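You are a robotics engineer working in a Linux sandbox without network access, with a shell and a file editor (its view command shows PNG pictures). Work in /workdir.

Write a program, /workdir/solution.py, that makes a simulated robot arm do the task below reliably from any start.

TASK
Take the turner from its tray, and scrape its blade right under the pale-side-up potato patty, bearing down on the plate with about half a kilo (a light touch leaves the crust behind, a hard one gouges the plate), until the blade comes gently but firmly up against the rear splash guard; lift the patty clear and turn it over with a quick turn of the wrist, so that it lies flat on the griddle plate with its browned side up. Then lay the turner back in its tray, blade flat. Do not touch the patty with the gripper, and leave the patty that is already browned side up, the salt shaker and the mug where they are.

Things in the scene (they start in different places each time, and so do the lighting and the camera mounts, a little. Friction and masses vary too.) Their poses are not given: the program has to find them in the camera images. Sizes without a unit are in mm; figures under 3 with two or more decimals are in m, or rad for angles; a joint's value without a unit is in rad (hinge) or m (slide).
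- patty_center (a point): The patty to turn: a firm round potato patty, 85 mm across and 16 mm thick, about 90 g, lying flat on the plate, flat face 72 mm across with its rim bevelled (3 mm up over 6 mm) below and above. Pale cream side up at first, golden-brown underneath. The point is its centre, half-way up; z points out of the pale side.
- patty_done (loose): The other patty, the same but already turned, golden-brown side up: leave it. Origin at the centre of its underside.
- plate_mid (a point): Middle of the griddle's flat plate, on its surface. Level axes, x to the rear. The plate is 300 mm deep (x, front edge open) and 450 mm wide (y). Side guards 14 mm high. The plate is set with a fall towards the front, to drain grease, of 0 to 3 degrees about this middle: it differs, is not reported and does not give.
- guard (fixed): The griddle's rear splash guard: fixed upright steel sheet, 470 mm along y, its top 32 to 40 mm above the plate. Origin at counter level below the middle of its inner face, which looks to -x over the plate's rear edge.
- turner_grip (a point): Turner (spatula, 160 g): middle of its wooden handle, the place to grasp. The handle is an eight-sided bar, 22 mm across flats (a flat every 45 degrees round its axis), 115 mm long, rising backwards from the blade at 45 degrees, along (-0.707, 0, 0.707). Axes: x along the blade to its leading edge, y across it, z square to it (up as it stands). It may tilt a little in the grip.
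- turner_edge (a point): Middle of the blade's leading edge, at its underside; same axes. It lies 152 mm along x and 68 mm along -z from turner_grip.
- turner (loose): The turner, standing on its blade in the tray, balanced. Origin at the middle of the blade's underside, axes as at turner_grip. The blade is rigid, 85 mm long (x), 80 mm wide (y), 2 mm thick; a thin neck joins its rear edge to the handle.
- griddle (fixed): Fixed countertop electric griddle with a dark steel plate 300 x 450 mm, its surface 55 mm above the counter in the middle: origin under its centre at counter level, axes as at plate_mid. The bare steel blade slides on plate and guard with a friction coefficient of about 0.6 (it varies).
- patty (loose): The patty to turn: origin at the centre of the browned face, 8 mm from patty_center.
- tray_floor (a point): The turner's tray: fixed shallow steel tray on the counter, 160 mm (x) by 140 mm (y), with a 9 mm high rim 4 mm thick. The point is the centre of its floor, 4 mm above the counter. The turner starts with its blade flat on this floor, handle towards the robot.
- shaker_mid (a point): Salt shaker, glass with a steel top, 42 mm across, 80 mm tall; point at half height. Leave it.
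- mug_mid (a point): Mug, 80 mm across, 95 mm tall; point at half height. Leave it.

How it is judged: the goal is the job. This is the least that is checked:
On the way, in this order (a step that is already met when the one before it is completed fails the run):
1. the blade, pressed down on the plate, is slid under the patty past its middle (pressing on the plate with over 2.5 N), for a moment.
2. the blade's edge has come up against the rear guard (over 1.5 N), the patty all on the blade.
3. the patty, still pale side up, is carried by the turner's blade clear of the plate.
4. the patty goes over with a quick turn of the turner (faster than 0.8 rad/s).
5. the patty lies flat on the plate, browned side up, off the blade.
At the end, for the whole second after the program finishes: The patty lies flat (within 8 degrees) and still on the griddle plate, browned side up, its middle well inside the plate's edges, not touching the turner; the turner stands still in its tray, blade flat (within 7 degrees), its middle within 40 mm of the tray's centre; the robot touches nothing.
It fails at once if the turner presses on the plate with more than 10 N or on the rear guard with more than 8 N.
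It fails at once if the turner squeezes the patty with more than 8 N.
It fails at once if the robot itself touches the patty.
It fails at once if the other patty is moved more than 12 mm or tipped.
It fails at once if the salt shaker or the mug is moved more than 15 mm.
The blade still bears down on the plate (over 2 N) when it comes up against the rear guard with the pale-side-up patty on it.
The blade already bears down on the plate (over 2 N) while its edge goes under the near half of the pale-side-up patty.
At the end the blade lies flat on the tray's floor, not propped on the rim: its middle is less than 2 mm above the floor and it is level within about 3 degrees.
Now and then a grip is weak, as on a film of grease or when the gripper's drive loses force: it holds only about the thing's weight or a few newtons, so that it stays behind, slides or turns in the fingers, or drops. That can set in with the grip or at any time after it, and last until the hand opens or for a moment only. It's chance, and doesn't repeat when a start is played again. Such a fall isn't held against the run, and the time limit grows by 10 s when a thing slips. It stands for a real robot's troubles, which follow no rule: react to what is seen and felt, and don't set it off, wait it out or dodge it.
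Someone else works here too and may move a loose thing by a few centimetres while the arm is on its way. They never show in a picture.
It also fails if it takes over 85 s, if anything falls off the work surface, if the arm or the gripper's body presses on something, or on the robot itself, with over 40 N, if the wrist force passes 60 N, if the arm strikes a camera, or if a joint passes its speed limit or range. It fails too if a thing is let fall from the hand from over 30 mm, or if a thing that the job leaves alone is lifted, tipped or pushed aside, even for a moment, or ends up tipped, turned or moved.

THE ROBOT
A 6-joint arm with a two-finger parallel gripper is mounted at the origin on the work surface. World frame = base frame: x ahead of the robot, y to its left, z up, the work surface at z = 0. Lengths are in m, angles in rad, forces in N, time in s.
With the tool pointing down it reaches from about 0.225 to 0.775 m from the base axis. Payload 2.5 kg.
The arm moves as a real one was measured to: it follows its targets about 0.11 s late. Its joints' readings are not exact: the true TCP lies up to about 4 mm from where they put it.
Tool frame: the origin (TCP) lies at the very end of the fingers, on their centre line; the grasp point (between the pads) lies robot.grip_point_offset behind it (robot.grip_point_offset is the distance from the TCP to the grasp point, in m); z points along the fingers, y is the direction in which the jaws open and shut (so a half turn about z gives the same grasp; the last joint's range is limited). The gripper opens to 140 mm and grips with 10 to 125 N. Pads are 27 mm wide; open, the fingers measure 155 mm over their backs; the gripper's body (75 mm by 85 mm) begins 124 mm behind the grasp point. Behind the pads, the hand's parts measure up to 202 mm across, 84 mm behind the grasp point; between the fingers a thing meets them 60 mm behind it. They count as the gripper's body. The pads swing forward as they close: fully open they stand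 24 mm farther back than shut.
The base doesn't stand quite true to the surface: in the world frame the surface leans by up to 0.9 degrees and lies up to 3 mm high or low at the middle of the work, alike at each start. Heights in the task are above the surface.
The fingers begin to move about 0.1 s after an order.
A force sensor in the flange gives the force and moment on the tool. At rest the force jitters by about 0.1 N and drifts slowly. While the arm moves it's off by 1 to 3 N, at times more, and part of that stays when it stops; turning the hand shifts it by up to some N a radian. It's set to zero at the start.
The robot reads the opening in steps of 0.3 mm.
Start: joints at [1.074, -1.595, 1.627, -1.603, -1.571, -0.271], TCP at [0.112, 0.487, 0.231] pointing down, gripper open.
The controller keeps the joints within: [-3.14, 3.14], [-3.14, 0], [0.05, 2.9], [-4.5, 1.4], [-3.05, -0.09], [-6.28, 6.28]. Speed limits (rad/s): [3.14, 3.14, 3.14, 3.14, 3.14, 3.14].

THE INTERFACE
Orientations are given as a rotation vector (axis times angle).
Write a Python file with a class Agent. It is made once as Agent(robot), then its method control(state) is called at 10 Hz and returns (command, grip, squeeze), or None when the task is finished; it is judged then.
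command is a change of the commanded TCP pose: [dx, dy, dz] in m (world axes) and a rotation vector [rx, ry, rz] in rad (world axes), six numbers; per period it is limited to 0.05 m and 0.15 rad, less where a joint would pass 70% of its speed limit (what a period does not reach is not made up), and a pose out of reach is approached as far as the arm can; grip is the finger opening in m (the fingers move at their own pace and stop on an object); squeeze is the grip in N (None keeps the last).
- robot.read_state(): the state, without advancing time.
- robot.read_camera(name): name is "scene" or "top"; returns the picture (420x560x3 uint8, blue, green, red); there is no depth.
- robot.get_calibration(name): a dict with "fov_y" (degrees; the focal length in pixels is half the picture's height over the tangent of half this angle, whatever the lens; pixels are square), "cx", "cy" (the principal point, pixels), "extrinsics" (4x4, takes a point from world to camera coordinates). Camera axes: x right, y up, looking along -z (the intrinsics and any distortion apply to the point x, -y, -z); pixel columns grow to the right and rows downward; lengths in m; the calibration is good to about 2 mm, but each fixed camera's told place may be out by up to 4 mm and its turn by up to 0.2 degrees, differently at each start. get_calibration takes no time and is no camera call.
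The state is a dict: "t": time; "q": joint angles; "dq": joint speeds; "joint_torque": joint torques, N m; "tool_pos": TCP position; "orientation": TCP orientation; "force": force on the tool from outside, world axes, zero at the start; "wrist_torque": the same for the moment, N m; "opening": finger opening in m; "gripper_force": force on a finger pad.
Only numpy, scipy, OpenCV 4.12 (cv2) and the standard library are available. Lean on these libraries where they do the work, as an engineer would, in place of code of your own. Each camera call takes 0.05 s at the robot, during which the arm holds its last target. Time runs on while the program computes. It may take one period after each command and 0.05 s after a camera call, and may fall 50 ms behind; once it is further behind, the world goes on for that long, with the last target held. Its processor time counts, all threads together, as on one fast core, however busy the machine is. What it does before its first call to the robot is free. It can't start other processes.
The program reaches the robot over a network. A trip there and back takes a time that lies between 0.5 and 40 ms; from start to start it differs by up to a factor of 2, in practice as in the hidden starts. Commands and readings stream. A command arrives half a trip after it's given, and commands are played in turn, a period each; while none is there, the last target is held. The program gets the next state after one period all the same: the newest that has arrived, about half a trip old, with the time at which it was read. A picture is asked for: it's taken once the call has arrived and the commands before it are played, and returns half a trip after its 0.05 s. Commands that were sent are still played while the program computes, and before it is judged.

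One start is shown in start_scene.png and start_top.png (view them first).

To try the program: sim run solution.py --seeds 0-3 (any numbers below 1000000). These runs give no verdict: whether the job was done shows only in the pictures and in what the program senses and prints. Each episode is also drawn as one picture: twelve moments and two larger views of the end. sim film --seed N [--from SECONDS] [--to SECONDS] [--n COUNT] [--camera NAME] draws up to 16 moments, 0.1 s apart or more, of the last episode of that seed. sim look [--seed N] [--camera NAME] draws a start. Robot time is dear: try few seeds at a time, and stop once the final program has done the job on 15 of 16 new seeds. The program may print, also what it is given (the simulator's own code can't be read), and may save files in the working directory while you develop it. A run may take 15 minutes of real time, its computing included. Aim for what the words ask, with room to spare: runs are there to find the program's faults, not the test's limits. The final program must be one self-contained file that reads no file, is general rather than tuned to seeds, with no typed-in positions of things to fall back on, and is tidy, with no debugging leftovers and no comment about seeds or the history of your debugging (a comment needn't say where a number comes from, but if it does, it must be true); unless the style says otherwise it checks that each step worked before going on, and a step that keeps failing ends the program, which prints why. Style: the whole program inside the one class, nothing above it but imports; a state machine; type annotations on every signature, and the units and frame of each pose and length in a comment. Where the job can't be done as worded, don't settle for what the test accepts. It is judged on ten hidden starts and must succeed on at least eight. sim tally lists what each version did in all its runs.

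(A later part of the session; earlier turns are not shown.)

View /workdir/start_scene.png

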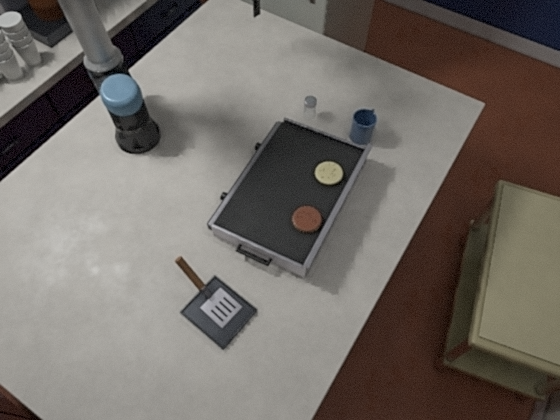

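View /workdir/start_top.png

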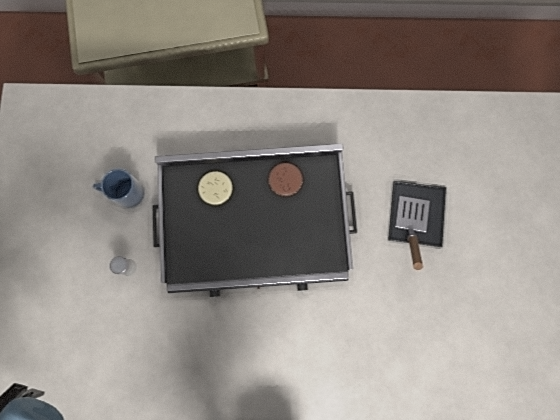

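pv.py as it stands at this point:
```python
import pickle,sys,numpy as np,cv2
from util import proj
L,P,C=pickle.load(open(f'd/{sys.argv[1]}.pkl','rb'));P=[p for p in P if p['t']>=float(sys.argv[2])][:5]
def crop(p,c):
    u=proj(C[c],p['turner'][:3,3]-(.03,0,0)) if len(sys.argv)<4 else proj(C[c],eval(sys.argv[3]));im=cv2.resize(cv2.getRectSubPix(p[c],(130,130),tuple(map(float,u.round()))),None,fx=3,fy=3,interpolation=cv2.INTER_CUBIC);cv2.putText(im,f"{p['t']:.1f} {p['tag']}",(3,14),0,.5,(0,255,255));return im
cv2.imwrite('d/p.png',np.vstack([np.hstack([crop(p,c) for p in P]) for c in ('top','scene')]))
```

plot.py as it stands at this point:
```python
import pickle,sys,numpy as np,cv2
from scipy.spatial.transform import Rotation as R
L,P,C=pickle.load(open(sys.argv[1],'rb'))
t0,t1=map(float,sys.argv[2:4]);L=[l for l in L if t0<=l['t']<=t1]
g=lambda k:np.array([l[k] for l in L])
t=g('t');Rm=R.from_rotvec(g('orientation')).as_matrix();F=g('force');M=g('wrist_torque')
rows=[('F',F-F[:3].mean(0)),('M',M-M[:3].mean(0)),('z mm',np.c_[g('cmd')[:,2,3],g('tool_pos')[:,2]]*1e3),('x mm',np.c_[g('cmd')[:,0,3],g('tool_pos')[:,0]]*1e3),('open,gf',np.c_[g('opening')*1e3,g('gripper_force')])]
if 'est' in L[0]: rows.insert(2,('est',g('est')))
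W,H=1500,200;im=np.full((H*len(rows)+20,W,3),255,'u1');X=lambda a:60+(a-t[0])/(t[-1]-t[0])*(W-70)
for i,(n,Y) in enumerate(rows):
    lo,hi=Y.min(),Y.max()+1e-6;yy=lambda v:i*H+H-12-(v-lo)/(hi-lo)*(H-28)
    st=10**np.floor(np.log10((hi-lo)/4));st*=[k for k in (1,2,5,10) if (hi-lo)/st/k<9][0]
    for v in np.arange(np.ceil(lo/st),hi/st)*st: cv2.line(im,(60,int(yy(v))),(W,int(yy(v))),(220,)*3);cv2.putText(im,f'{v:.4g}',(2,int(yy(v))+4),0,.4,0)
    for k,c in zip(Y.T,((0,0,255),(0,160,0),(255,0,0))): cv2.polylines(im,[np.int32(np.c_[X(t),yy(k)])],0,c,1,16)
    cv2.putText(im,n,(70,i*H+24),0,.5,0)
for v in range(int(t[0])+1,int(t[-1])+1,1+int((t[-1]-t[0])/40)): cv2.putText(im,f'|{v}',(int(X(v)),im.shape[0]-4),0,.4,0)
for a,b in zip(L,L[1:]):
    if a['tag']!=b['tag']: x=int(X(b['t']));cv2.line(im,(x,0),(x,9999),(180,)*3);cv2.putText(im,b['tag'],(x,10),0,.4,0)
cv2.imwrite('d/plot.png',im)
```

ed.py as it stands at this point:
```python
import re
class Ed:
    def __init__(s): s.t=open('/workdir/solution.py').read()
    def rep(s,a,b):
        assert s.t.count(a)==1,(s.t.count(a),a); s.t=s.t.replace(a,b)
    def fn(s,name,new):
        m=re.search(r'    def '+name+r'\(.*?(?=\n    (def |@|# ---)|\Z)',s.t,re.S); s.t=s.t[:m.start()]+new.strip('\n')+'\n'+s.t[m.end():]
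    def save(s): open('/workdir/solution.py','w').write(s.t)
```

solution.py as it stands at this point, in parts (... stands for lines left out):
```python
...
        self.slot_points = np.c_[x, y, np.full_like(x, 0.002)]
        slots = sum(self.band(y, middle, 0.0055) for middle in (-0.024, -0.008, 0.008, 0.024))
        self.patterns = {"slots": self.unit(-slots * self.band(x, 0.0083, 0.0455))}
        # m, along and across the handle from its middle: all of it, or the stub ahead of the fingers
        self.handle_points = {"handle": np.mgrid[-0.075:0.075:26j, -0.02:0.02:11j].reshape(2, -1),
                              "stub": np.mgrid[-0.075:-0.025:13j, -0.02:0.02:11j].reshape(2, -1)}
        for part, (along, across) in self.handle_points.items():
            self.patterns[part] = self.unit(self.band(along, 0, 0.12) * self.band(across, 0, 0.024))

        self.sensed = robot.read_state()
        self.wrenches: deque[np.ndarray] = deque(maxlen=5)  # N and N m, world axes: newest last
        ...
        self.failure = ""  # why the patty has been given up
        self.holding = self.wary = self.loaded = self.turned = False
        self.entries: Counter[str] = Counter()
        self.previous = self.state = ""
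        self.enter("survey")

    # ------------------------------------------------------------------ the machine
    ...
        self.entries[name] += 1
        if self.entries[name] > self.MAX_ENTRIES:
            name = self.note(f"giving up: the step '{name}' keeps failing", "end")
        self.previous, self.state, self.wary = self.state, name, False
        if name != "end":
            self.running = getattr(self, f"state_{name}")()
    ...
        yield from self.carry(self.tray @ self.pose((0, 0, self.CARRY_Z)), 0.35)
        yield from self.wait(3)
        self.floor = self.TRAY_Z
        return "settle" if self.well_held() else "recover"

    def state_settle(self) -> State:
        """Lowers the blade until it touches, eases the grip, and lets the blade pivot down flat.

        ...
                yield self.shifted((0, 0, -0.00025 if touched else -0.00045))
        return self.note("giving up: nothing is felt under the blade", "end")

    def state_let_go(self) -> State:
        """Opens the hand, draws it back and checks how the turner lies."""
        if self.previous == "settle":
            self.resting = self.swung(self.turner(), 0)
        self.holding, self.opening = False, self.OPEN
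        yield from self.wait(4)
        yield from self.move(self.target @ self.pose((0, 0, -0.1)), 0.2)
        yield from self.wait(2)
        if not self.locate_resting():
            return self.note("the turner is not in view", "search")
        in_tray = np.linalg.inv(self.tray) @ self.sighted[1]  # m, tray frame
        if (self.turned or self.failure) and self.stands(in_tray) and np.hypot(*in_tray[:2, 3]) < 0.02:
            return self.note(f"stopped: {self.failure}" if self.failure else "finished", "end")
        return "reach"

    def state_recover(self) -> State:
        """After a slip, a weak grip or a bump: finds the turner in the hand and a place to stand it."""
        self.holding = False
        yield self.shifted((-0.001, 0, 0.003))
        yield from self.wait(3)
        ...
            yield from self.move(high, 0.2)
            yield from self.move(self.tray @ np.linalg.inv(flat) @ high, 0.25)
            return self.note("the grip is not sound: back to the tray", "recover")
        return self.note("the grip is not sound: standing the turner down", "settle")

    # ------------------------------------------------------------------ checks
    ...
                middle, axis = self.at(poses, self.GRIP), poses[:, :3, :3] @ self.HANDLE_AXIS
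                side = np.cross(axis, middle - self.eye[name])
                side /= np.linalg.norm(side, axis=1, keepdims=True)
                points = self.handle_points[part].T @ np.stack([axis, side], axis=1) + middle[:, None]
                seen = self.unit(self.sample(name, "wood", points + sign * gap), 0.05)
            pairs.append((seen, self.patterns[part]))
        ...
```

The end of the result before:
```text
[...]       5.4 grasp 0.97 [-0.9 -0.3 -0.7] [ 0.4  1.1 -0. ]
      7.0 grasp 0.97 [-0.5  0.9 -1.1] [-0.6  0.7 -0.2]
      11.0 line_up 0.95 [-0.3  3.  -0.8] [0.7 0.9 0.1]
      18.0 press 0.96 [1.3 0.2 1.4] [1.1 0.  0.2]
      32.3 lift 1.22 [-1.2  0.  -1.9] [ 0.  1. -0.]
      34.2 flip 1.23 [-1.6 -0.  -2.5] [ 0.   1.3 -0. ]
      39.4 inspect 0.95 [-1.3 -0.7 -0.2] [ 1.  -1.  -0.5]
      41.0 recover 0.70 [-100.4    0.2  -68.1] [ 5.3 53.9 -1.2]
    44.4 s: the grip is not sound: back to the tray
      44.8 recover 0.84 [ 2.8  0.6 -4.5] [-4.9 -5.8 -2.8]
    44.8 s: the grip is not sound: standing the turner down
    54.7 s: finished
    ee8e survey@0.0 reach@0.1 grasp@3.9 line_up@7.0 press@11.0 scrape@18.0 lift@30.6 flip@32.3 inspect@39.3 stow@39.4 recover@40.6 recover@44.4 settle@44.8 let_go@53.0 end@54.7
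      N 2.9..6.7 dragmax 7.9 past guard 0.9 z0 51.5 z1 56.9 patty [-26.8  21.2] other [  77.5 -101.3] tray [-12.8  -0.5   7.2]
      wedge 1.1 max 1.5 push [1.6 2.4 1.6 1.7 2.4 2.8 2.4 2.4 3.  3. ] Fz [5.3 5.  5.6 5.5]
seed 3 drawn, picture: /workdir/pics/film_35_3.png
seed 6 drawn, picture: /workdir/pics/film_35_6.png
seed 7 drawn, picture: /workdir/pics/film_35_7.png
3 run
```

```bash
cd /workdir; python3 pv.py 693c 13 "[.56,-.38,.04]"; cp d/p.png d/p1.png; python3 pv.py 5e35 44 "[.58,-.37,.04]"; cp d/p.png d/p2.png;  python3 pv.py ee8e 44 "[.56,-.34,.04]"; python3 -c "
import cv2,numpy as np
a,b=cv2.imread('d/p1.png'),np.hstack([cv2.imread('d/p2.png'),cv2.imread('d/p.png')]);c=np.zeros_like(a);c[:,:b.shape[1]]=b;cv2.imwrite('d/p.png',np.vstack([a,c]))"; python3 plot.py d/5e35.pkl 44 60
```

View /workdir/d/p.png

View /workdir/d/plot.png

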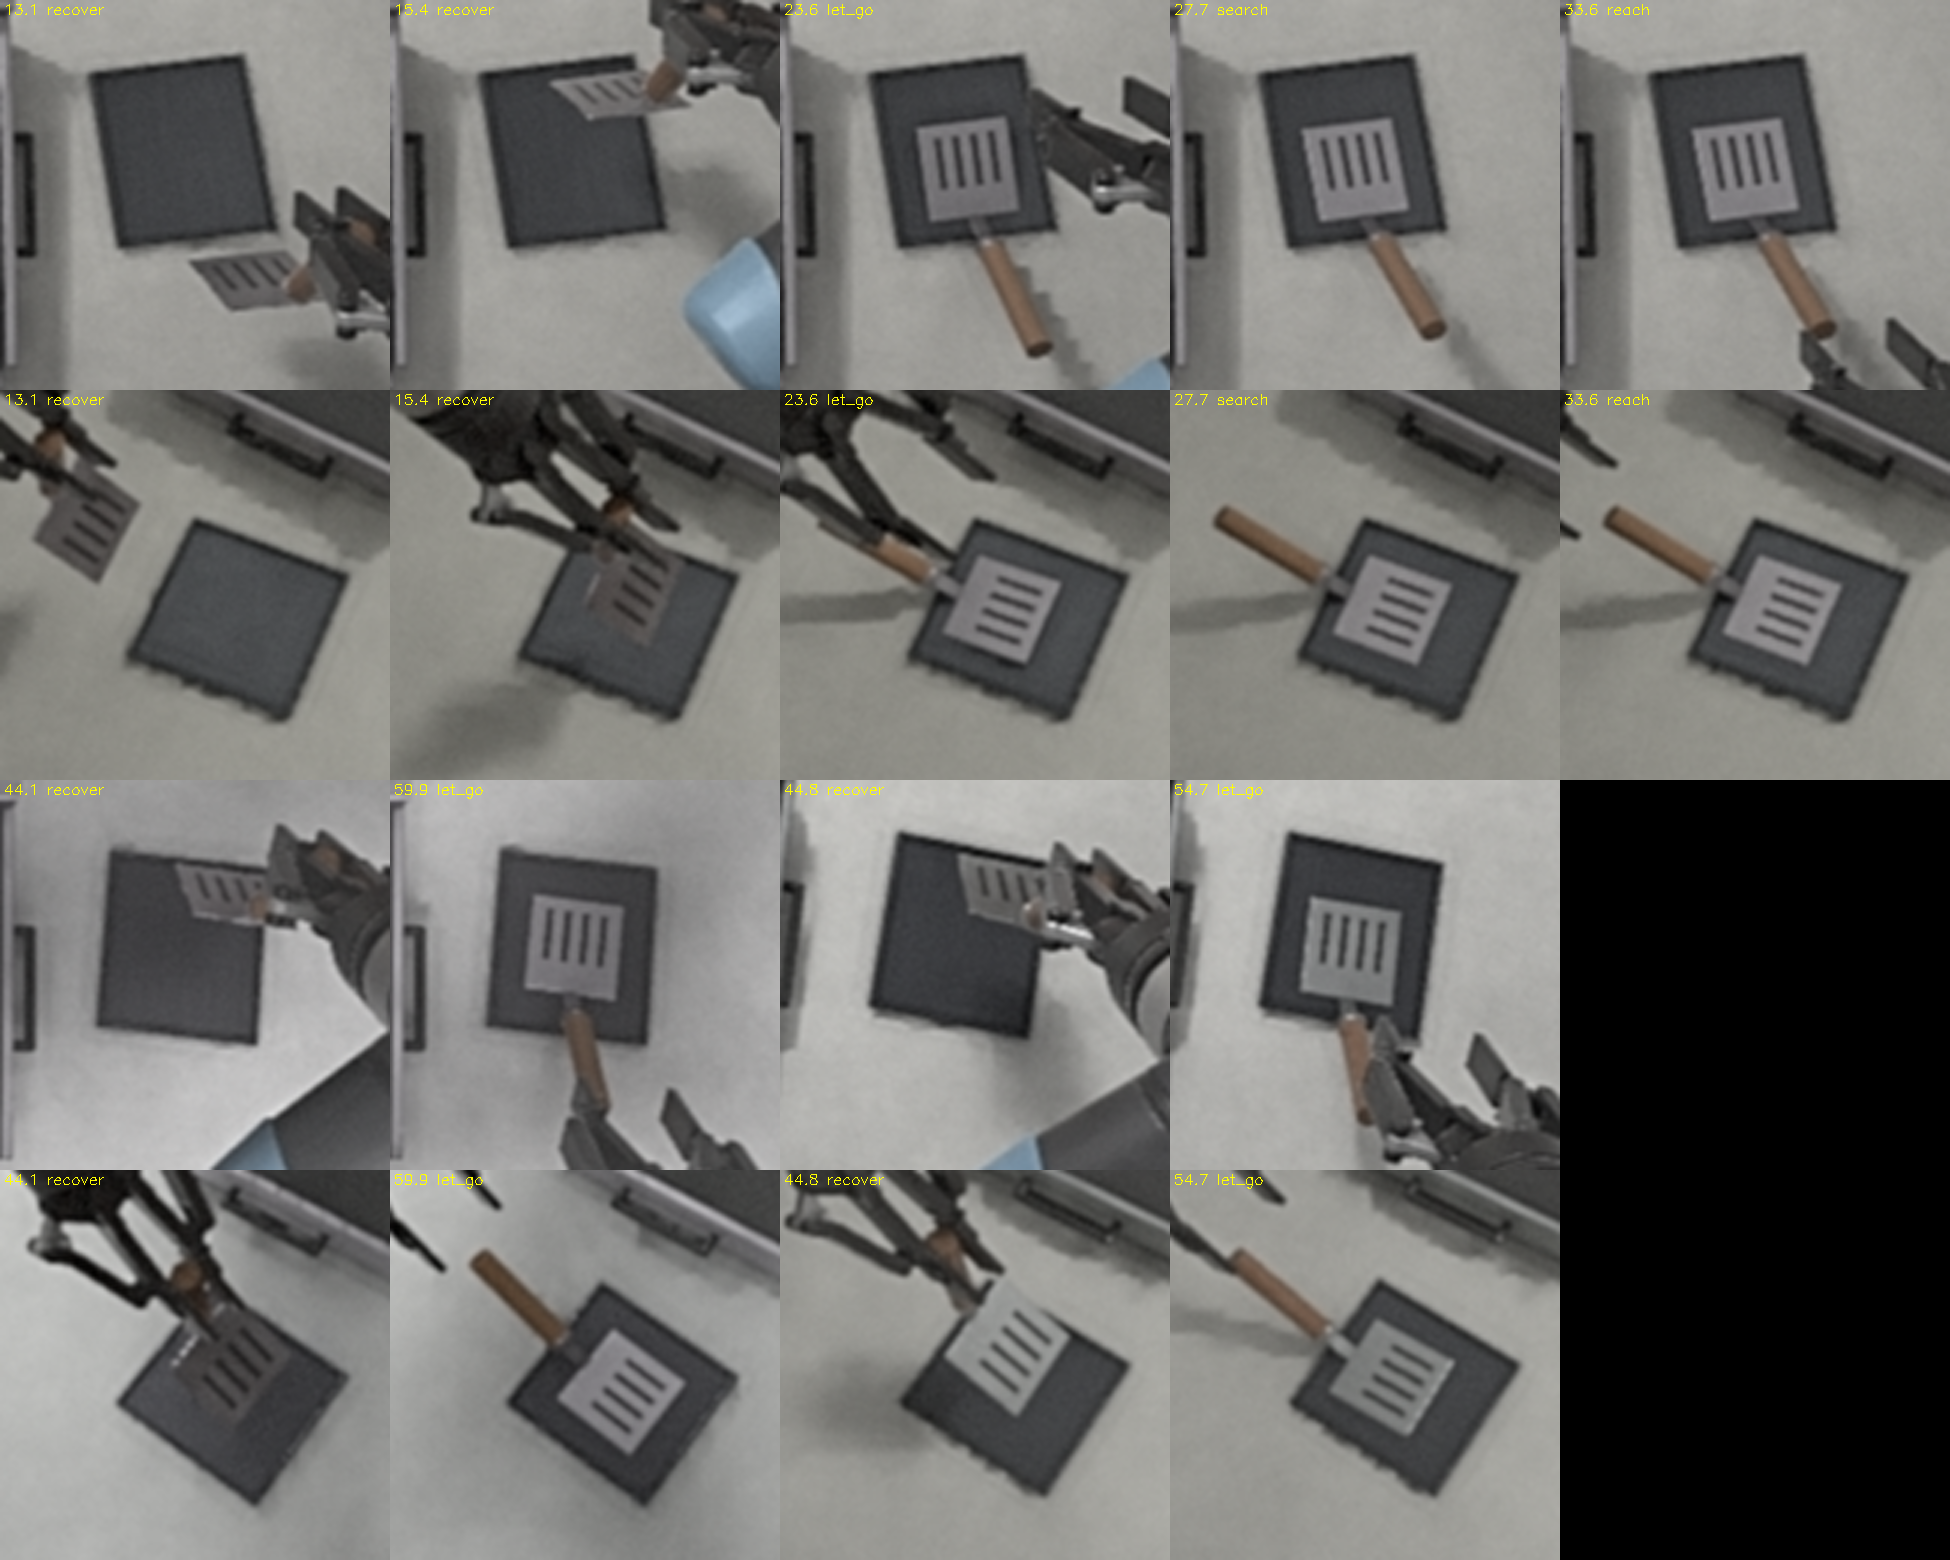

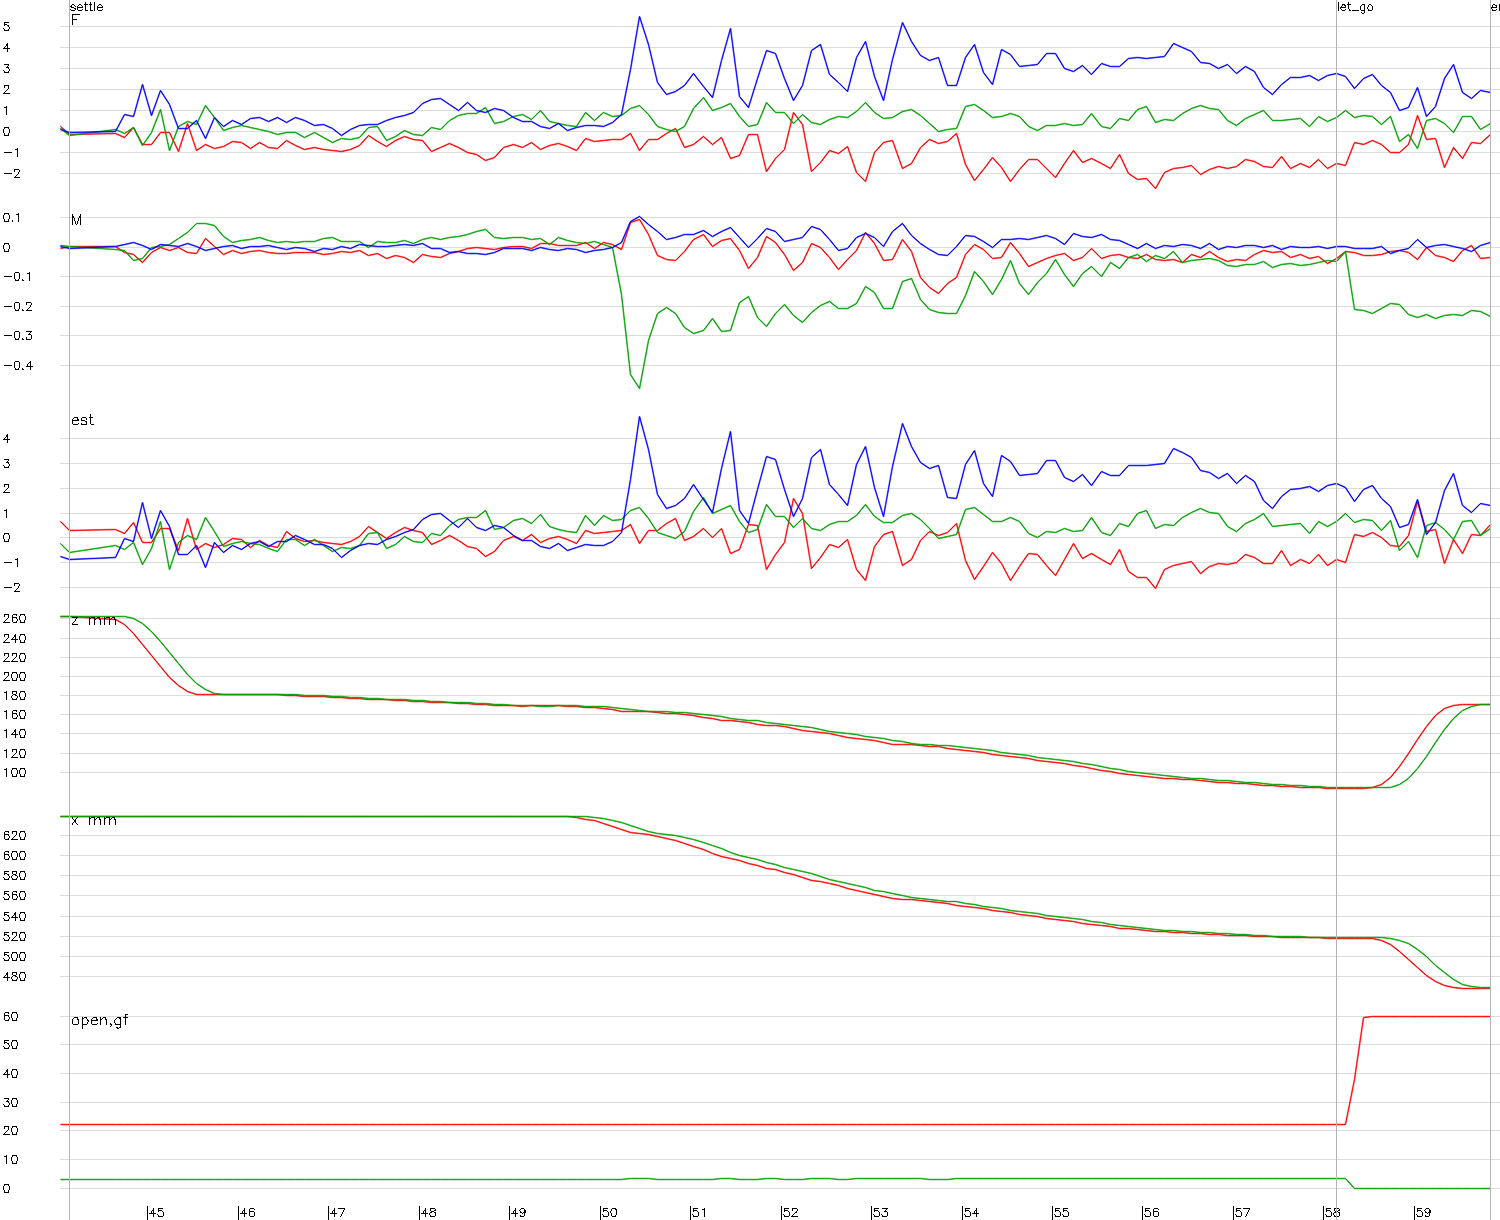

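```bash
cd /workdir; python3 - <<'E'
from ed import *
e=Ed()
e.fn('state_settle','''
    def state_touch_down(self) -> State:
        """Lowers the blade until it touches what it is to stand on."""
        spare = self.lowest() - self.floor - 0.012  # m
        if spare > 0:
            yield from self.move(self.shifted((0, 0, -spare)), 0.12)
        yield from self.zero_sensor()
        # m, world: a drooping blade may lie on the floor already, and then nothing will be felt
        limit = self.floor - (0.02 if self.stands(self.turner()) else 0)
        while self.lowest() > limit and self.load()[2] < 1.8 and np.linalg.norm(self.load()[3:]) < 0.09:
            yield self.shifted((0, 0, -0.00045))
        return "settle"

    def state_settle(self) -> State:
        """Eases the grip and lets the blade pivot down about its edge until it lies flat.

        The turner is only just balanced: let go while on its edge, it would rock over backwards.
        """
        self.holding, self.opening = False, self.EASED
        yield self.shifted((0, 0, 0.0005))  # takes back what the arm has yet to make
        yield from self.wait(3)
        turner = self.turner()  # m, world
        pads = self.at(self.hold, np.array([0, 0, -self.robot.grip_point_offset]))  # m, turner frame
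        lever = turner[:3, :3] @ (pads - self.EDGE)  # m, world axes: from the edge to the pads
        pace = 0.0  # m a period
        for _ in range(200):
            high = lever[2] - pads[2]  # m that the pads have to sink for the blade to lie flat
            down, growth = self.load()[2], (self.wrenches[-1] - self.wrenches[-4])[2]  # N
            if high < -0.015 or (high < 0.012 and (growth > 1.6 or down > 4.5)):
                break
            step = np.array([0, 0, -0.00025])  # m, world
            if high > 0.004:
                pace = min(np.clip(0.12 * (high - 0.008), 0.00025, 0.005), pace + 0.0005)
                way = np.cross(lever, turner[:3, 1])
                step = pace * np.interp(down, (3, 6), (1, 0.1)) * way / np.linalg.norm(way)
                step[2] += 0.0002 * max(down - 2, -0.5)  # keeps the edge lightly on the floor
            lever += step
            yield self.pose(step) @ self.target
        grip = self.at(self.turner(), pads)  # m, world
        self.resting = self.pose(grip, (0, 0, self.heading(turner))) @ self.pose(-pads)
        return "let_go"
''')
e.rep('return "settle" if','return "touch_down" if');e.rep('down", "settle")','down", "touch_down")')
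e.fn('state_let_go','''
    def state_let_go(self) -> State:
        """Opens the hand, draws it back and checks how the turner comes to rest."""
        self.holding, self.opening = False, self.OPEN
        yield from self.wait(4)
        yield from self.move(self.target @ self.pose((0, 0, -0.1)), 0.2)
        for glance in range(10):
            before = self.sighted[1]  # m, world
            yield from self.wait(2)
            if not self.locate_resting():
                return self.note("the turner is not in view", "search")
            if glance and not self.apart(self.sighted[1], before, 0.002, 0.02):
                break
        in_tray = np.linalg.inv(self.tray) @ self.sighted[1]  # m, tray frame
        if (self.turned or self.failure) and self.stands(in_tray) and np.hypot(*in_tray[:2, 3]) < 0.02:
            return self.note(f"stopped: {self.failure}" if self.failure else "finished", "end")
        return "reach"
''')
e.rep("self.previous, self.state, self.wary = self.state, name, False","self.state, self.wary = name, False")
e.rep('        self.previous = self.state = ""\n','')
e.rep('''        # m, along and across the handle from its middle: all of it, or the stub ahead of the fingers
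        self.handle_points = {"handle": np.mgrid[-0.075:0.075:26j, -0.02:0.02:11j].reshape(2, -1),
                              "stub": np.mgrid[-0.075:-0.025:13j, -0.02:0.02:11j].reshape(2, -1)}
        for part, (along, across) in self.handle_points.items():
            self.patterns[part] = self.unit(self.band(along, 0, 0.12) * self.band(across, 0, 0.024))
''','''        # m, along and across the handle from its middle: sample points, and how the wood looks there
        along, across = np.mgrid[-0.075:0.075:26j, -0.02:0.02:11j].reshape(2, -1)
        self.handle_points = np.c_[along, across]
        self.patterns["handle"] = self.unit(self.band(along, 0, 0.12) * self.band(across, 0, 0.024))
''')
e.rep("self.handle_points[part].T @","self.handle_points @")
e.save()
E
sed -n 1,600p solution.py
```

```text
from collections import Counter, deque
from collections.abc import Generator
from itertools import product
from typing import Any

import cv2
import numpy as np
from numpy.typing import ArrayLike
from scipy.optimize import least_squares, minimize
from scipy.spatial.transform import Rotation
from scipy.special import ndtr


class Agent:
    """Turns the pale patty over with the turner, then lays the turner back in its tray.

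    A state machine: each state is a generator that yields one TCP target per period and
    returns the name of the next state.

    Units are m, rad, N and s throughout; a pose is a 4x4 matrix. Frames:
      world   the robot's base, z up
      plate   on the counter under the plate's middle, level, x to the rear guard
      tray    on the counter under the tray's middle, level, x along its length
      turner  middle of the blade's underside, x to the leading edge, z out of the blade
      tool    the TCP, z along the fingers, y along the jaws' travel
    """

    State = Generator[np.ndarray, None, str]
    Motion = Generator[np.ndarray, None, Any]

    # The things.
    GRIP = np.array([-0.1095, 0.0, 0.068])  # m, turner frame: middle of the handle
    EDGE = np.array([0.0425, 0.0, 0.0])  # m, turner frame: middle of the leading edge
    CORNERS = np.array(list(product((0.0425, -0.0425), (0.04, -0.04), (0.0,))))  # m, turner frame: the blade's
    HANDLE_AXIS = np.array([-1.0, 0.0, 1.0]) / np.sqrt(2)  # unit vector, turner frame
    DANGLE = np.radians(58)  # rad that the blade droops when the handle turns freely between the pads
    PLATE_HALF = (0.15, 0.225)  # m, plate frame: half size in x and y
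    PLATE_Z = 0.055  # m above the counter
    PLATE_BORDER_Z = (0.095, 0.069, 0.052, 0.069)  # m above the counter: rear, left, front, right
    TRAY_HALF = (0.082, 0.072)  # m, tray frame: half size in x and y, to the rim
    TRAY_Z = 0.004  # m above the counter: the floor
    TRAY_RIM_Z = 0.009  # m above the counter
    FRICTION = 0.6  # of the blade on the plate
    PATTY_RADIUS = 0.0425  # m
    PATTY_FACE_Z = 0.015  # m above what the patty lies on: its visible face

    # The way of working.
    HAND_LEAN = np.radians(30)  # rad: the tool leans back from upright over the handle
    OPEN = 0.06  # m between the pads
    EASED = 0.02175  # m between the pads: they hold the handle, but let it pivot
    SQUEEZE = 120.0  # N
    BEAR_DOWN = 4.9  # N on the plate: half a kilo
    GUARD_PUSH = 3.8  # N on the rear guard
    GUARD_STIFFNESS = 15000.0  # N/m of the arm, with the edge against the guard
    NOSE_DOWN = np.radians(1.8)  # rad from level, so that the leading edge does the scraping
    CARRY_Z = 0.097  # m, world: blade height that clears the side guards and the patties
    DANGLE_Z = 0.26  # m, world: tool height at which a dangling blade clears them too
    HOVER = 0.015  # m above a surface, from where it is felt for
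    PATTY_SEEN = 0.25  # least score of a patty that is taken as found
    MAX_ENTRIES = 8  # of any one state, before the program gives up

    def __init__(self, robot: Any) -> None:
        cv2.setNumThreads(1)
        self.robot = robot
        self.cameras = {name: robot.get_calibration(name) for name in ("top", "scene")}
        # m, world: where each camera stands
        self.eye = {name: np.linalg.inv(c["extrinsics"])[:3, 3] for name, c in self.cameras.items()}
        self.views: dict[str, dict[str, np.ndarray]] = {}

        # m, turner frame: sample points on the blade, and how its four dark slots look there
        x, y = np.mgrid[-0.026:0.038:17j, -0.035:0.035:29j].reshape(2, -1)
        self.slot_points = np.c_[x, y, np.full_like(x, 0.002)]
        slots = sum(self.band(y, middle, 0.0055) for middle in (-0.024, -0.008, 0.008, 0.024))
        self.patterns = {"slots": self.unit(-slots * self.band(x, 0.0083, 0.0455))}
        # m, along and across the handle from its middle: sample points, and how the wood looks there
        along, across = np.mgrid[-0.075:0.075:26j, -0.02:0.02:11j].reshape(2, -1)
        self.handle_points = np.c_[along, across]
        self.patterns["handle"] = self.unit(self.band(along, 0, 0.12) * self.band(across, 0, 0.024))

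        self.sensed = robot.read_state()
        self.wrenches: deque[np.ndarray] = deque(maxlen=5)  # N and N m, world axes: newest last
        self.tare = np.zeros(6)  # N and N m, world axes: the reading when out of contact
        self.home = self.target = self.tool()  # m, world: the first and the latest commanded tool pose
        self.opening = self.OPEN  # m: commanded
        self.plate = self.tray = np.eye(4)  # m, world: poses, set by the survey
        self.resting = np.eye(4)  # m, world: pose of the turner where it last lay
        # m, turner frame: the tool's pose for the job, and its pose at present
        self.working_hold = self.hold = self.gripping(0, self.HAND_LEAN, robot.grip_point_offset)
        self.sighted = (np.eye(4), np.eye(4))  # m, world: the held turner at the last check, commanded and seen
        self.patty = self.other_patty = np.zeros(3)  # m, plate frame: middles of the upper faces
        self.edge = np.zeros(3)  # m, plate frame: commanded place of the leading edge
        self.guard_x = self.PLATE_HALF[0]  # m, plate frame: commanded edge x that meets the guard
        self.guard_doubt = 0.0  # m: how much sooner than that it may be met
        self.slope = 0.026  # rise per run of the plate towards the guard, until it has been felt
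        self.floor = 0.0  # m, world: height of what the turner is being stood on
        self.failure = ""  # why the patty has been given up
        self.holding = self.wary = self.loaded = self.turned = False
        self.entries: Counter[str] = Counter()
        self.enter("survey")

    # ------------------------------------------------------------------ the machine

    def control(self, state: dict[str, Any]) -> tuple[np.ndarray, float, float] | None:
        self.sensed = state
        self.wrenches.append(np.r_[state["force"], state["wrist_torque"]])
        if (self.holding and not self.pads_loaded()) or (self.wary and self.bumped()):
            self.enter("recover")
        while self.state != "end":
            try:
                target = next(self.running)  # m, world
            except StopIteration as transition:
                self.enter(transition.value)
            else:
                command, self.target = self.difference(target, self.target), target
                return command, self.opening, self.SQUEEZE
        return None

    def enter(self, name: str) -> None:
        self.entries[name] += 1
        if self.entries[name] > self.MAX_ENTRIES:
            name = self.note(f"giving up: the step '{name}' keeps failing", "end")
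        self.state, self.wary = name, False
        if name != "end":
            self.running = getattr(self, f"state_{name}")()

    def note(self, message: str, then: str) -> str:
        """Prints why the machine goes to the state `then`, and returns that name."""
        print(f"{self.sensed['t']:.1f} s: {message}")
        return then

    def next_job(self) -> str:
        """The state that carries the job on, with the turner well held."""
        if self.turned or self.failure:
            return "stow"
        if self.loaded:
            return "lift"
        return "press" if self.under_patty(self.turner()) else "line_up"

    # ------------------------------------------------------------------ the states

    def state_survey(self) -> State:
        """Finds everything, and makes the two cameras agree on the blade in its tray."""
        yield self.target
        self.look()
        score, turner, gap = self.find_turner()
        if score < 0.65:
            return self.note("no turner in view", "survey")
        for name, sign in (("top", 1), ("scene", -1)):
            error = sign * gap + (0, 0, turner[2, 3] - self.TRAY_Z)  # m, world
            sight = turner[:3, 3] - self.eye[name]  # m, world
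            self.eye[name] = self.eye[name] - error + sight * error[2] / sight[2]
        self.resting = self.pose((*turner[:2, 3], self.TRAY_Z), (0, 0, self.heading(turner)))
        self.tray, tray_score = self.find_rectangle(
            turner[:3, 3], (0.05, 0.05), self.TRAY_HALF, (self.TRAY_RIM_Z,) * 4)
        within_reach = self.pose((0.5, 0, self.PLATE_Z + self.PATTY_FACE_Z))  # m, world
        patty, patty_score = self.find_disc("top", "pale", within_reach, (0.3, 0.5))
        self.plate, plate_score = self.find_rectangle(
            self.at(within_reach, patty), (0.13, 0.2), self.PLATE_HALF, self.PLATE_BORDER_Z)
        if min(tray_score, plate_score) < 0.3 or patty_score < self.PATTY_SEEN:
            return self.note("tray, plate or pale patty not in view", "survey")
        self.patty, self.other_patty = self.find_patty("pale")[0], self.find_patty("brown")[0]
        return "reach"

    def state_reach(self) -> State:
        """Brings the open hand behind the handle and checks that the turner is still there."""
        hold = self.choose_hold(self.resting)
        if hold is None:
            return self.note("giving up: the turner lies so that it cannot be stood up again", "end")
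        self.hold = hold
        ready = self.resting @ hold @ self.pose((0, 0, -0.1))  # m, world
        if self.entries["reach"] > 1 and self.apart(ready, self.target, 0.06, 0.5):
            for pose in (self.target, ready):  # over the top of the handle
                yield from self.move(self.pose((0, 0, max(0, 0.21 - pose[2, 3]))) @ pose, 0.3, 1.0)
        yield from self.move(ready, 0.46, 1.2)
        yield from self.wait(3)
        if self.apart(self.tool(), ready, 0.012, 0.04):
            self.target = self.tool()
            return self.note("the arm has not got to the turner", "reach")
        before = self.resting
        if not self.locate_resting():
            return self.note("the turner is not in view", "search")
        if self.apart(self.resting, before, 0.008, 0.1):
            return self.note("the turner has been moved", "reach")
        return "grasp"

    def state_search(self) -> State:
        """Takes the arm back to where it started, out of the cameras' way, and looks again."""
        yield from self.move(self.shifted((0, 0, self.home[2, 3] - self.target[2, 3])), 0.3)
        yield from self.move(self.home, 0.46, 1.2)
        yield from self.wait(3)
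        return "reach" if self.locate_resting() else self.note("giving up: the turner is lost", "end")

    def state_grasp(self) -> State:
        """Closes the hand on the handle and checks that the turner comes up with it."""
        standing = self.hold is self.working_hold
        if standing:
            yield from self.move(self.resting @ self.hold, 0.16)
            yield from self.wait(2)
        else:  # the handle lies low, so the fingertips feel their way
            yield from self.move(self.resting @ self.hold @ self.pose((0, 0, -0.014)), 0.14)
            yield from self.zero_sensor()
            for _ in range(20):
                if np.linalg.norm(self.load()[:3]) > 4:
                    yield self.target @ self.pose((0, 0, -0.003))
                    break
                yield self.target @ self.pose((0, 0, 0.0007))
        score, seen = self.find_turner_near(self.resting)
        if score > 0.7 and not self.loaded and self.apart(seen, self.resting, 0.014, 0.15):
            return self.note("the turner has been moved", "let_go")
        self.opening = 0.0
        yield from self.wait(6)
        if not self.pads_loaded() or self.sensed["opening"] > 0.027:
            return self.note("no firm grip on the handle", "let_go")
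        self.holding = True
        if not standing:
            return self.note("standing the turner up again", "stow")
        if self.under_patty(self.resting):
            self.edge = self.on_plate(self.at(self.resting, self.EDGE)) + (0, 0, 0.003)
            self.gauge_guard(self.sighted[1])
            self.edge[0] = min(self.edge[0], self.guard_x - self.guard_doubt - 0.003)  # leaves a run-up
            return self.next_job()
        yield from self.move(self.shifted((0, 0, 0.015)), 0.07)
        yield from self.wait(3)
        return self.next_job() if self.well_held() else "recover"

    def state_line_up(self) -> State:
        """Carries the blade to just short of the patty, square to the rear guard."""
        self.edge = np.array([self.patty[0] - self.PATTY_RADIUS - 0.018, self.patty[1], self.CARRY_Z])
        if self.edge[0] < 0.005 - self.PLATE_HALF[0] or abs(self.edge[1]) > self.PLATE_HALF[1] - 0.045:
            return self.abandon("the patty lies too near the plate's border to get the blade under it")
        if abs(self.other_patty[1] - self.edge[1]) < 0.088 and self.other_patty[0] > self.edge[0] - 0.14:
            return self.abandon("the other patty lies in the blade's way")
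        yield from self.rise()
        yield from self.carry(self.scraping(self.edge), 0.3)
        yield from self.wait(3)
        if not self.well_held():
            return "recover"
        if self.patty_moved():
            return self.note("the patty has been moved", "line_up")
        self.edge[1] += self.patty[1] - self.on_plate(self.at(self.sighted[1], self.EDGE))[1]
        self.edge[2] = self.PLATE_Z + self.HOVER
        return "press"

    def state_press(self) -> State:
        """Feels for the plate with the leading edge and bears down on it."""
        yield from self.move(self.scraping(self.edge) @ self.hold, 0.06)
        yield from self.zero_sensor()
        free = [self.tare] * 5  # readings on the way down, which improve the tare
        lowest = self.PLATE_Z - 0.025  # m, plate frame
        while (load := self.load())[2] < self.BEAR_DOWN - 0.8:
            if self.edge[2] < lowest:
                return self.note("the blade does not bear on the plate", "recover")
            if load[2] < 1.5 and load[4] > -0.06:
                free.append(self.wrenches[0])
                self.tare = np.mean(free, axis=0)
                self.edge[2] -= 0.00045
            else:
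                self.edge[2] -= 0.00004 * (self.BEAR_DOWN - load[2])
            if load[4] < -0.12:
                lowest = max(lowest, self.edge[2] - 0.003)
            yield self.scraping(self.edge) @ self.hold
        if not self.under_patty(self.turner()):
            if not self.well_held():
                return "recover"
            if self.patty_moved():
                return self.note("the patty has been moved", "line_up")
            self.gauge_guard(self.sighted[1])
        return "scrape"

    def state_scrape(self) -> State:
        """Slides the edge along the plate at a steady pressure until it pushes on the guard."""
        start = self.edge.copy()  # m, plate frame
        slope = self.slope  # rise per run of the plate, learnt on the way
        steps = [0.0] * 3  # m along the plate, one a period
        drags = [(-np.inf, 0.0)]  # edge x (m, plate frame) and drag (N)
        firm = 0
< truncated lines 277-319 >
...ft
            yield from self.move(self.scraping(self.edge) @ self.hold, speed)
        yield from self.wait(3)
        self.look()
        self.patty_moved()
        return self.next_job()

    def state_lift(self) -> State:
        """Comes off the guard, lifts the patty clear and checks that it rides on the blade."""
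        yield from self.move(self.shifted((-0.002, 0, 0.002)), 0.02)
        yield from self.move(self.shifted((-0.02, 0, 0.026)), 0.08)
        yield from self.wait(3)
        held = self.well_held()
        if np.linalg.norm(self.find_load(self.turner())[1][:2]) > 0.045:
            self.loaded = False
            self.patty_moved()
            return self.note("the patty is not on the blade", "recover")
        return "flip" if held else "recover"

    def state_flip(self) -> State:
        """Rolls the blade briskly over its front right corner.

        The patty slides down on to its rim, and the blade, still turning, tips it over.
        """
        heading = np.radians(-75)  # rad, plate frame: the way the patty goes over
        over = np.array([np.cos(heading), np.sin(heading), 0])
        # m, plate frame: of some landing places, the one that keeps farthest from the other patty
        landing = max((np.array([-0.02, y, 0]) for y in np.linspace(-0.08, 0.03, 12)),
                      key=lambda p: min(np.linalg.norm((p - s * over - self.other_patty)[:2]) for s in (0, 0.06, 0.12)))
        corner = landing - 0.06 * over  # m, plate frame: on the plate under the blade's corner
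        corner[2] = self.edge[2] + self.slope * (corner[0] - self.edge[0])
        blade = self.pose(-0.058 * over, (0, 0, heading + np.pi / 4))  # m, from the corner, plate axes

        def rolled(angle: float) -> np.ndarray:
            """Pose of the turner (m, world) at this angle of the turn."""
            height = np.interp(angle, (0, 0.6, 1.4, 1.7, 2.2), (0.028, 0.014, 0.014, 0.03, 0.085))  # m
            follow = np.interp(angle, (0.8, 1.6, 2.2), (0, 0.015, 0.025))  # m, along `over`
            pivot = self.pose(corner + follow * over + (0, 0, height), angle * np.cross((0, 0, 1), over))
            return self.plate @ pivot @ blade

        yield from self.carry(rolled(0), 0.18, 0.6)
        yield from self.wait(3)
        if not self.well_held():
            return "recover"
        self.loaded = self.holding = False
        for angle in np.cumsum([0.05, 0.1] + [0.135] * 14 + [0.1, 0.05]):
            yield rolled(angle) @ self.hold
        yield from self.wait(5)
        self.target = self.tool()  # what the controller cut from the turn is not made up
        yield from self.move(self.pose((0, 0, 0.12)) @ rolled(0) @ self.hold, 0.3, 1.25, self.hold)
        yield from self.wait(4)
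        self.target = self.tool()
        return "inspect"

    def state_inspect(self) -> State:
        """Checks that two patties now lie browned side up."""
        yield self.target
        self.holding = self.well_held()
        pale, pale_score = self.find_patty("pale")
        brown, brown_score = self.find_patty("brown", self.other_patty)
        if pale_score > self.PATTY_SEEN:
            self.patty = pale
            self.note("the patty is still pale side up", "line_up")
        elif brown_score > self.PATTY_SEEN:
            self.patty, self.turned = brown, True
        else:
            self.abandon("the patty is not seen flat on the plate")
        return self.next_job() if self.holding else "recover"

    def state_stow(self) -> State:
        """Carries the turner to above the middle of its tray."""
        yield from self.rise()
        yield from self.carry(self.tray @ self.pose((0, 0, self.CARRY_Z)), 0.35)
        yield from self.wait(3)
        self.floor = self.TRAY_Z
        return "touch_down" if self.well_held() else "recover"

    def state_touch_down(self) -> State:
        """Lowers the blade until it touches what it is to stand on."""
        spare = self.lowest() - self.floor - 0.012  # m
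        if spare > 0:
            yield from self.move(self.shifted((0, 0, -spare)), 0.12)
        yield from self.zero_sensor()
        # m, world: a drooping blade may lie on the floor already, and then nothing will be felt
        limit = self.floor - (0.02 if self.stands(self.turner()) else 0)
        while self.lowest() > limit and self.load()[2] < 1.8 and np.linalg.norm(self.load()[3:]) < 0.09:
            yield self.shifted((0, 0, -0.00045))
        return "settle"

    def state_settle(self) -> State:
        """Eases the grip and lets the blade pivot down about its edge until it lies flat.

        The turner is only just balanced: let go while on its edge, it would rock over backwards.
        """
        self.holding, self.opening = False, self.EASED
        yield self.shifted((0, 0, 0.0005))  # takes back what the arm has yet to make
        yield from self.wait(3)
        turner = self.turner()  # m, world
        pads = self.at(self.hold, np.array([0, 0, -self.robot.grip_point_offset]))  # m, turner frame
        lever = turner[:3, :3] @ (pads - self.EDGE)  # m, world axes: from the edge to the pads
        pace = 0.0  # m a period
        for _ in range(200):
            high = lever[2] - pads[2]  # m that the pads have to sink for the blade to lie flat
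            down, growth = self.load()[2], (self.wrenches[-1] - self.wrenches[-4])[2]  # N
            if high < -0.015 or (high < 0.012 and (growth > 1.6 or down > 4.5)):
                break
            step = np.array([0, 0, -0.00025])  # m, world
            if high > 0.004:
                pace = min(np.clip(0.12 * (high - 0.008), 0.00025, 0.005), pace + 0.0005)
                way = np.cross(lever, turner[:3, 1])
                step = pace * np.interp(down, (3, 6), (1, 0.1)) * way / np.linalg.norm(way)
                step[2] += 0.0002 * max(down - 2, -0.5)  # keeps the edge lightly on the floor
            lever += step
            yield self.pose(step) @ self.target
        grip = self.at(self.turner(), pads)  # m, world
        self.resting = self.pose(grip, (0, 0, self.heading(turner))) @ self.pose(-pads)
        return "let_go"

    def state_let_go(self) -> State:
        """Opens the hand, draws it back and checks how the turner comes to rest."""
        self.holding, self.opening = False, self.OPEN
        yield from self.wait(4)
        yield from self.move(self.target @ self.pose((0, 0, -0.1)), 0.2)
        for glance in range(10):
            before = self.sighted[1]  # m, world
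            yield from self.wait(2)
            if not self.locate_resting():
                return self.note("the turner is not in view", "search")
            if glance and not self.apart(self.sighted[1], before, 0.002, 0.02):
                break
        in_tray = np.linalg.inv(self.tray) @ self.sighted[1]  # m, tray frame
        if (self.turned or self.failure) and self.stands(in_tray) and np.hypot(*in_tray[:2, 3]) < 0.02:
            return self.note(f"stopped: {self.failure}" if self.failure else "finished", "end")
        return "reach"

    def state_recover(self) -> State:
        """After a slip, a weak grip or a bump: finds the turner in the hand and a place to stand it."""
        self.holding = False
        yield self.shifted((-0.001, 0, 0.003))
        yield from self.wait(3)
        expected = self.turner()  # m, world
        hidden = self.under_patty(expected)
        score, seen = self.find_turner_near(expected)
        if self.sensed["opening"] < 0.012:
            return self.note("the turner has left the hand", "let_go")
        if score < 0.55:
            seen = expected if hidden else self.swung(expected, self.DANGLE)
        self.hold = np.linalg.inv(seen) @ self.target
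        edge = self.at(seen, self.EDGE)  # m, world
        # m, world: the turner's pose, were it laid flat behind its edge at counter level
        flat = self.pose(edge * (1, 1, 0), (0, 0, self.heading(seen))) @ self.pose(-self.EDGE)
        if hidden or self.room_on_plate(flat):
            self.floor = self.PLATE_Z + self.slope * self.on_plate(edge)[0]
        elif self.within(flat, self.tray, self.TRAY_HALF):
            self.floor = self.TRAY_Z
        else:
            high = self.shifted((0, 0, max(0, self.DANGLE_Z - self.target[2, 3])))  # m, world
            yield from self.move(high, 0.2)
            yield from self.move(self.tray @ np.linalg.inv(flat) @ high, 0.25)
            return self.note("the grip is not sound: back to the tray", "recover")
        return self.note("the grip is not sound: standing the turner down", "touch_down")

    # ------------------------------------------------------------------ checks

    def abandon(self, reason: str) -> str:
        """Gives the patty up; the turner is still put away."""
        self.failure = reason
        return self.note(f"giving up: {reason}", "stow")

    def pads_loaded(self) -> bool:
        return self.sensed["opening"] > 0.012 and self.sensed["gripper_force"] > 0.5 * self.SQUEEZE

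    def bumped(self) -> bool:
        return bool(np.linalg.norm((self.wrenches[-1] - self.wrenches[0])[:3]) > 9)

    def load(self) -> np.ndarray:
        """Contact force (N) and its moment about the flange (N m), in plate axes."""
        return ((self.wrenches[-1] - self.tare).reshape(2, 3) @ self.plate[:3, :3]).ravel()

    def gauge_guard(self, seen: np.ndarray) -> None:
        """Works out where the guard will be met, from the turner as seen on the plate (m, world).

        The top camera sees both edge and guard, so its own errors drop out of their distance.
        """
        eye = self.eye["top"]
        sight = self.at(seen, self.EDGE) - eye  # m, world
        edge = self.on_plate(eye + sight * (self.PLATE_Z - eye[2]) / sight[2])  # m, plate frame
        self.guard_x = self.edge[0] + self.PLATE_HALF[0] - edge[0]
        self.guard_doubt = 0.005 if self.under_patty(seen) else 0.0015

    def well_held(self) -> bool:
        """Looks whether the blade has kept its place in the hand since the last such check."""
        expected = self.turner()
        commanded_then, seen_then = self.sighted
        score, seen = self.find_turner_near(self.pose((seen_then - commanded_then)[:3, 3]) @ expected)
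        # m: cameras and arm agree less well over a long way, and the patty hides the blade
        leeway = 0.004 + 0.03 * np.linalg.norm((expected - commanded_then)[:3, 3]) + 0.008 * self.loaded
        if score < 0.4 or self.apart(seen, self.pose((seen_then - commanded_then)[:3, 3]) @ expected, leeway, 0.16):
            return False
        if not self.loaded:
            self.sighted = expected, seen
        return True

    def under_patty(self, turner: np.ndarray) -> bool:
        """Whether the blade, at this pose (m, world), reaches under the pale patty."""
        if self.loaded or self.turned or self.failure:
            return self.loaded
        x, y, z = self.at(np.linalg.inv(turner) @ self.plate, self.patty)  # m, turner frame
        return bool(-0.04 < x < self.EDGE[0] + self.PATTY_RADIUS and abs(y) < 0.04 and z > -0.002)

    def within(self, turner: np.ndarray, frame: np.ndarray, half: tuple[float, float]) -> bool:
        """Whether the blade (m, world) is over the rectangle of half size `half` (m) in `frame` (m, world)."""
        blade = np.linalg.inv(frame) @ turner
        return all(np.all(abs(self.at(blade, corner)[:2]) < half) for corner in self.CORNERS)

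    def room_on_plate(self, turner: np.ndarray) -> bool:
        """Whether a level blade at this pose (m, world) is over the plate and clear of both patties."""
        plate = np.linalg.inv(turner) @ self.plate  # m, turner frame
        patties = np.array([self.at(plate, patty) for patty in (self.patty, self.other_patty)])  # m, turner frame
        gaps = np.linalg.norm(np.maximum(abs(patties) - self.CORNERS[0], 0)[:, :2], axis=1) - self.PATTY_RADIUS  # m
        return self.within(turner, self.plate, self.PLATE_HALF) and bool(gaps.min() > 0.006)

    def stands(self, turner: np.ndarray) -> bool:
        """Whether a turner at this pose (m, any level frame) stands on its blade."""
        return bool(turner[2, 2] > np.cos(np.radians(6)))

    def patty_moved(self) -> bool:
        """Takes the patties' places from the latest pictures; true if the pale one's has changed."""
        place, score = self.find_patty("brown")
        if score > 2 * self.PATTY_SEEN:
            self.other_patty = place
        place, score = self.find_patty("pale")
        moved = bool(score > self.PATTY_SEEN and np.linalg.norm(place - self.patty) > 0.008)
        if moved:
            self.patty = place
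        return moved

    def locate_resting(self) -> bool:
        """Finds the loose turner; if it stands on its blade, it is taken as level."""
        self.look()
        parts = ("handle",) if self.under_patty(self.resting) else ("slots", "handle")
        fit = self.refine(self.resting, np.zeros(3), parts)
        score, turner, _ = fit if fit[0] > 0.85 else max(fit, self.find_turner(), key=lambda found: found[0])
        if score > 0.4:
            self.resting = self.swung(turner, 0) if self.stands(turner) else turner
            self.sighted = self.resting, turner
        return score > 0.4

    # ------------------------------------------------------------------ motion

    def wait(self, periods: int) -> Motion:
        for _ in range(periods):
            yield self.target

    def zero_sensor(self) -> Motion:
        yield from self.wait(3 + self.wrenches.maxlen)
        self.tare = np.mean(self.wrenches, axis=0)

    def move(self, goal: np.ndarray, speed: float, spin: float = 0.8, hold: np.ndarray = np.eye(4)) -> Motion:
        """Eases the tool to `goal` (m, world) on an arc round the base, within m/s and rad/s.

        The path is that of the frame in which the tool has the pose `hold` (m).
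        """
        start, goal = self.target @ np.linalg.inv(hold), goal @ np.linalg.inv(hold)
        turn = self.difference(goal, start)[3:]
        # m, rad, m: radius, bearing and height about the base
        first, last = (np.array([np.hypot(x, y), np.arctan2(y, x), z]) for x, y, z in (start[:3, 3], goal[:3, 3]))
        length = np.linalg.norm((last - first) * (1, max(first[0], last[0]), 1))  # m
        cruise = int(10 * max(length / speed, np.linalg.norm(turn) / spin)) + 1
        steps = np.convolve(np.ones(cruise), np.hanning(min(cruise, 5) + 3)[1:-1])
        for share in np.cumsum(steps) / steps.sum():
            radius, bearing, z = first + share * (last - first)
            pose = self.pose(rotvec=share * turn) @ start
            pose[:3, 3] = radius * np.cos(bearing), radius * np.sin(bearing), z
            yield pose @ hold

    def carry(self, goal: np.ndarray, speed: float, spin: float = 0.8) -> Motion:
        """Moves the turner to `goal` (m, world) through free space, wary of bumps."""
        self.wary = True
        yield from self.move(goal @ self.hold, speed, spin, self.hold)
        self.wary = False
```

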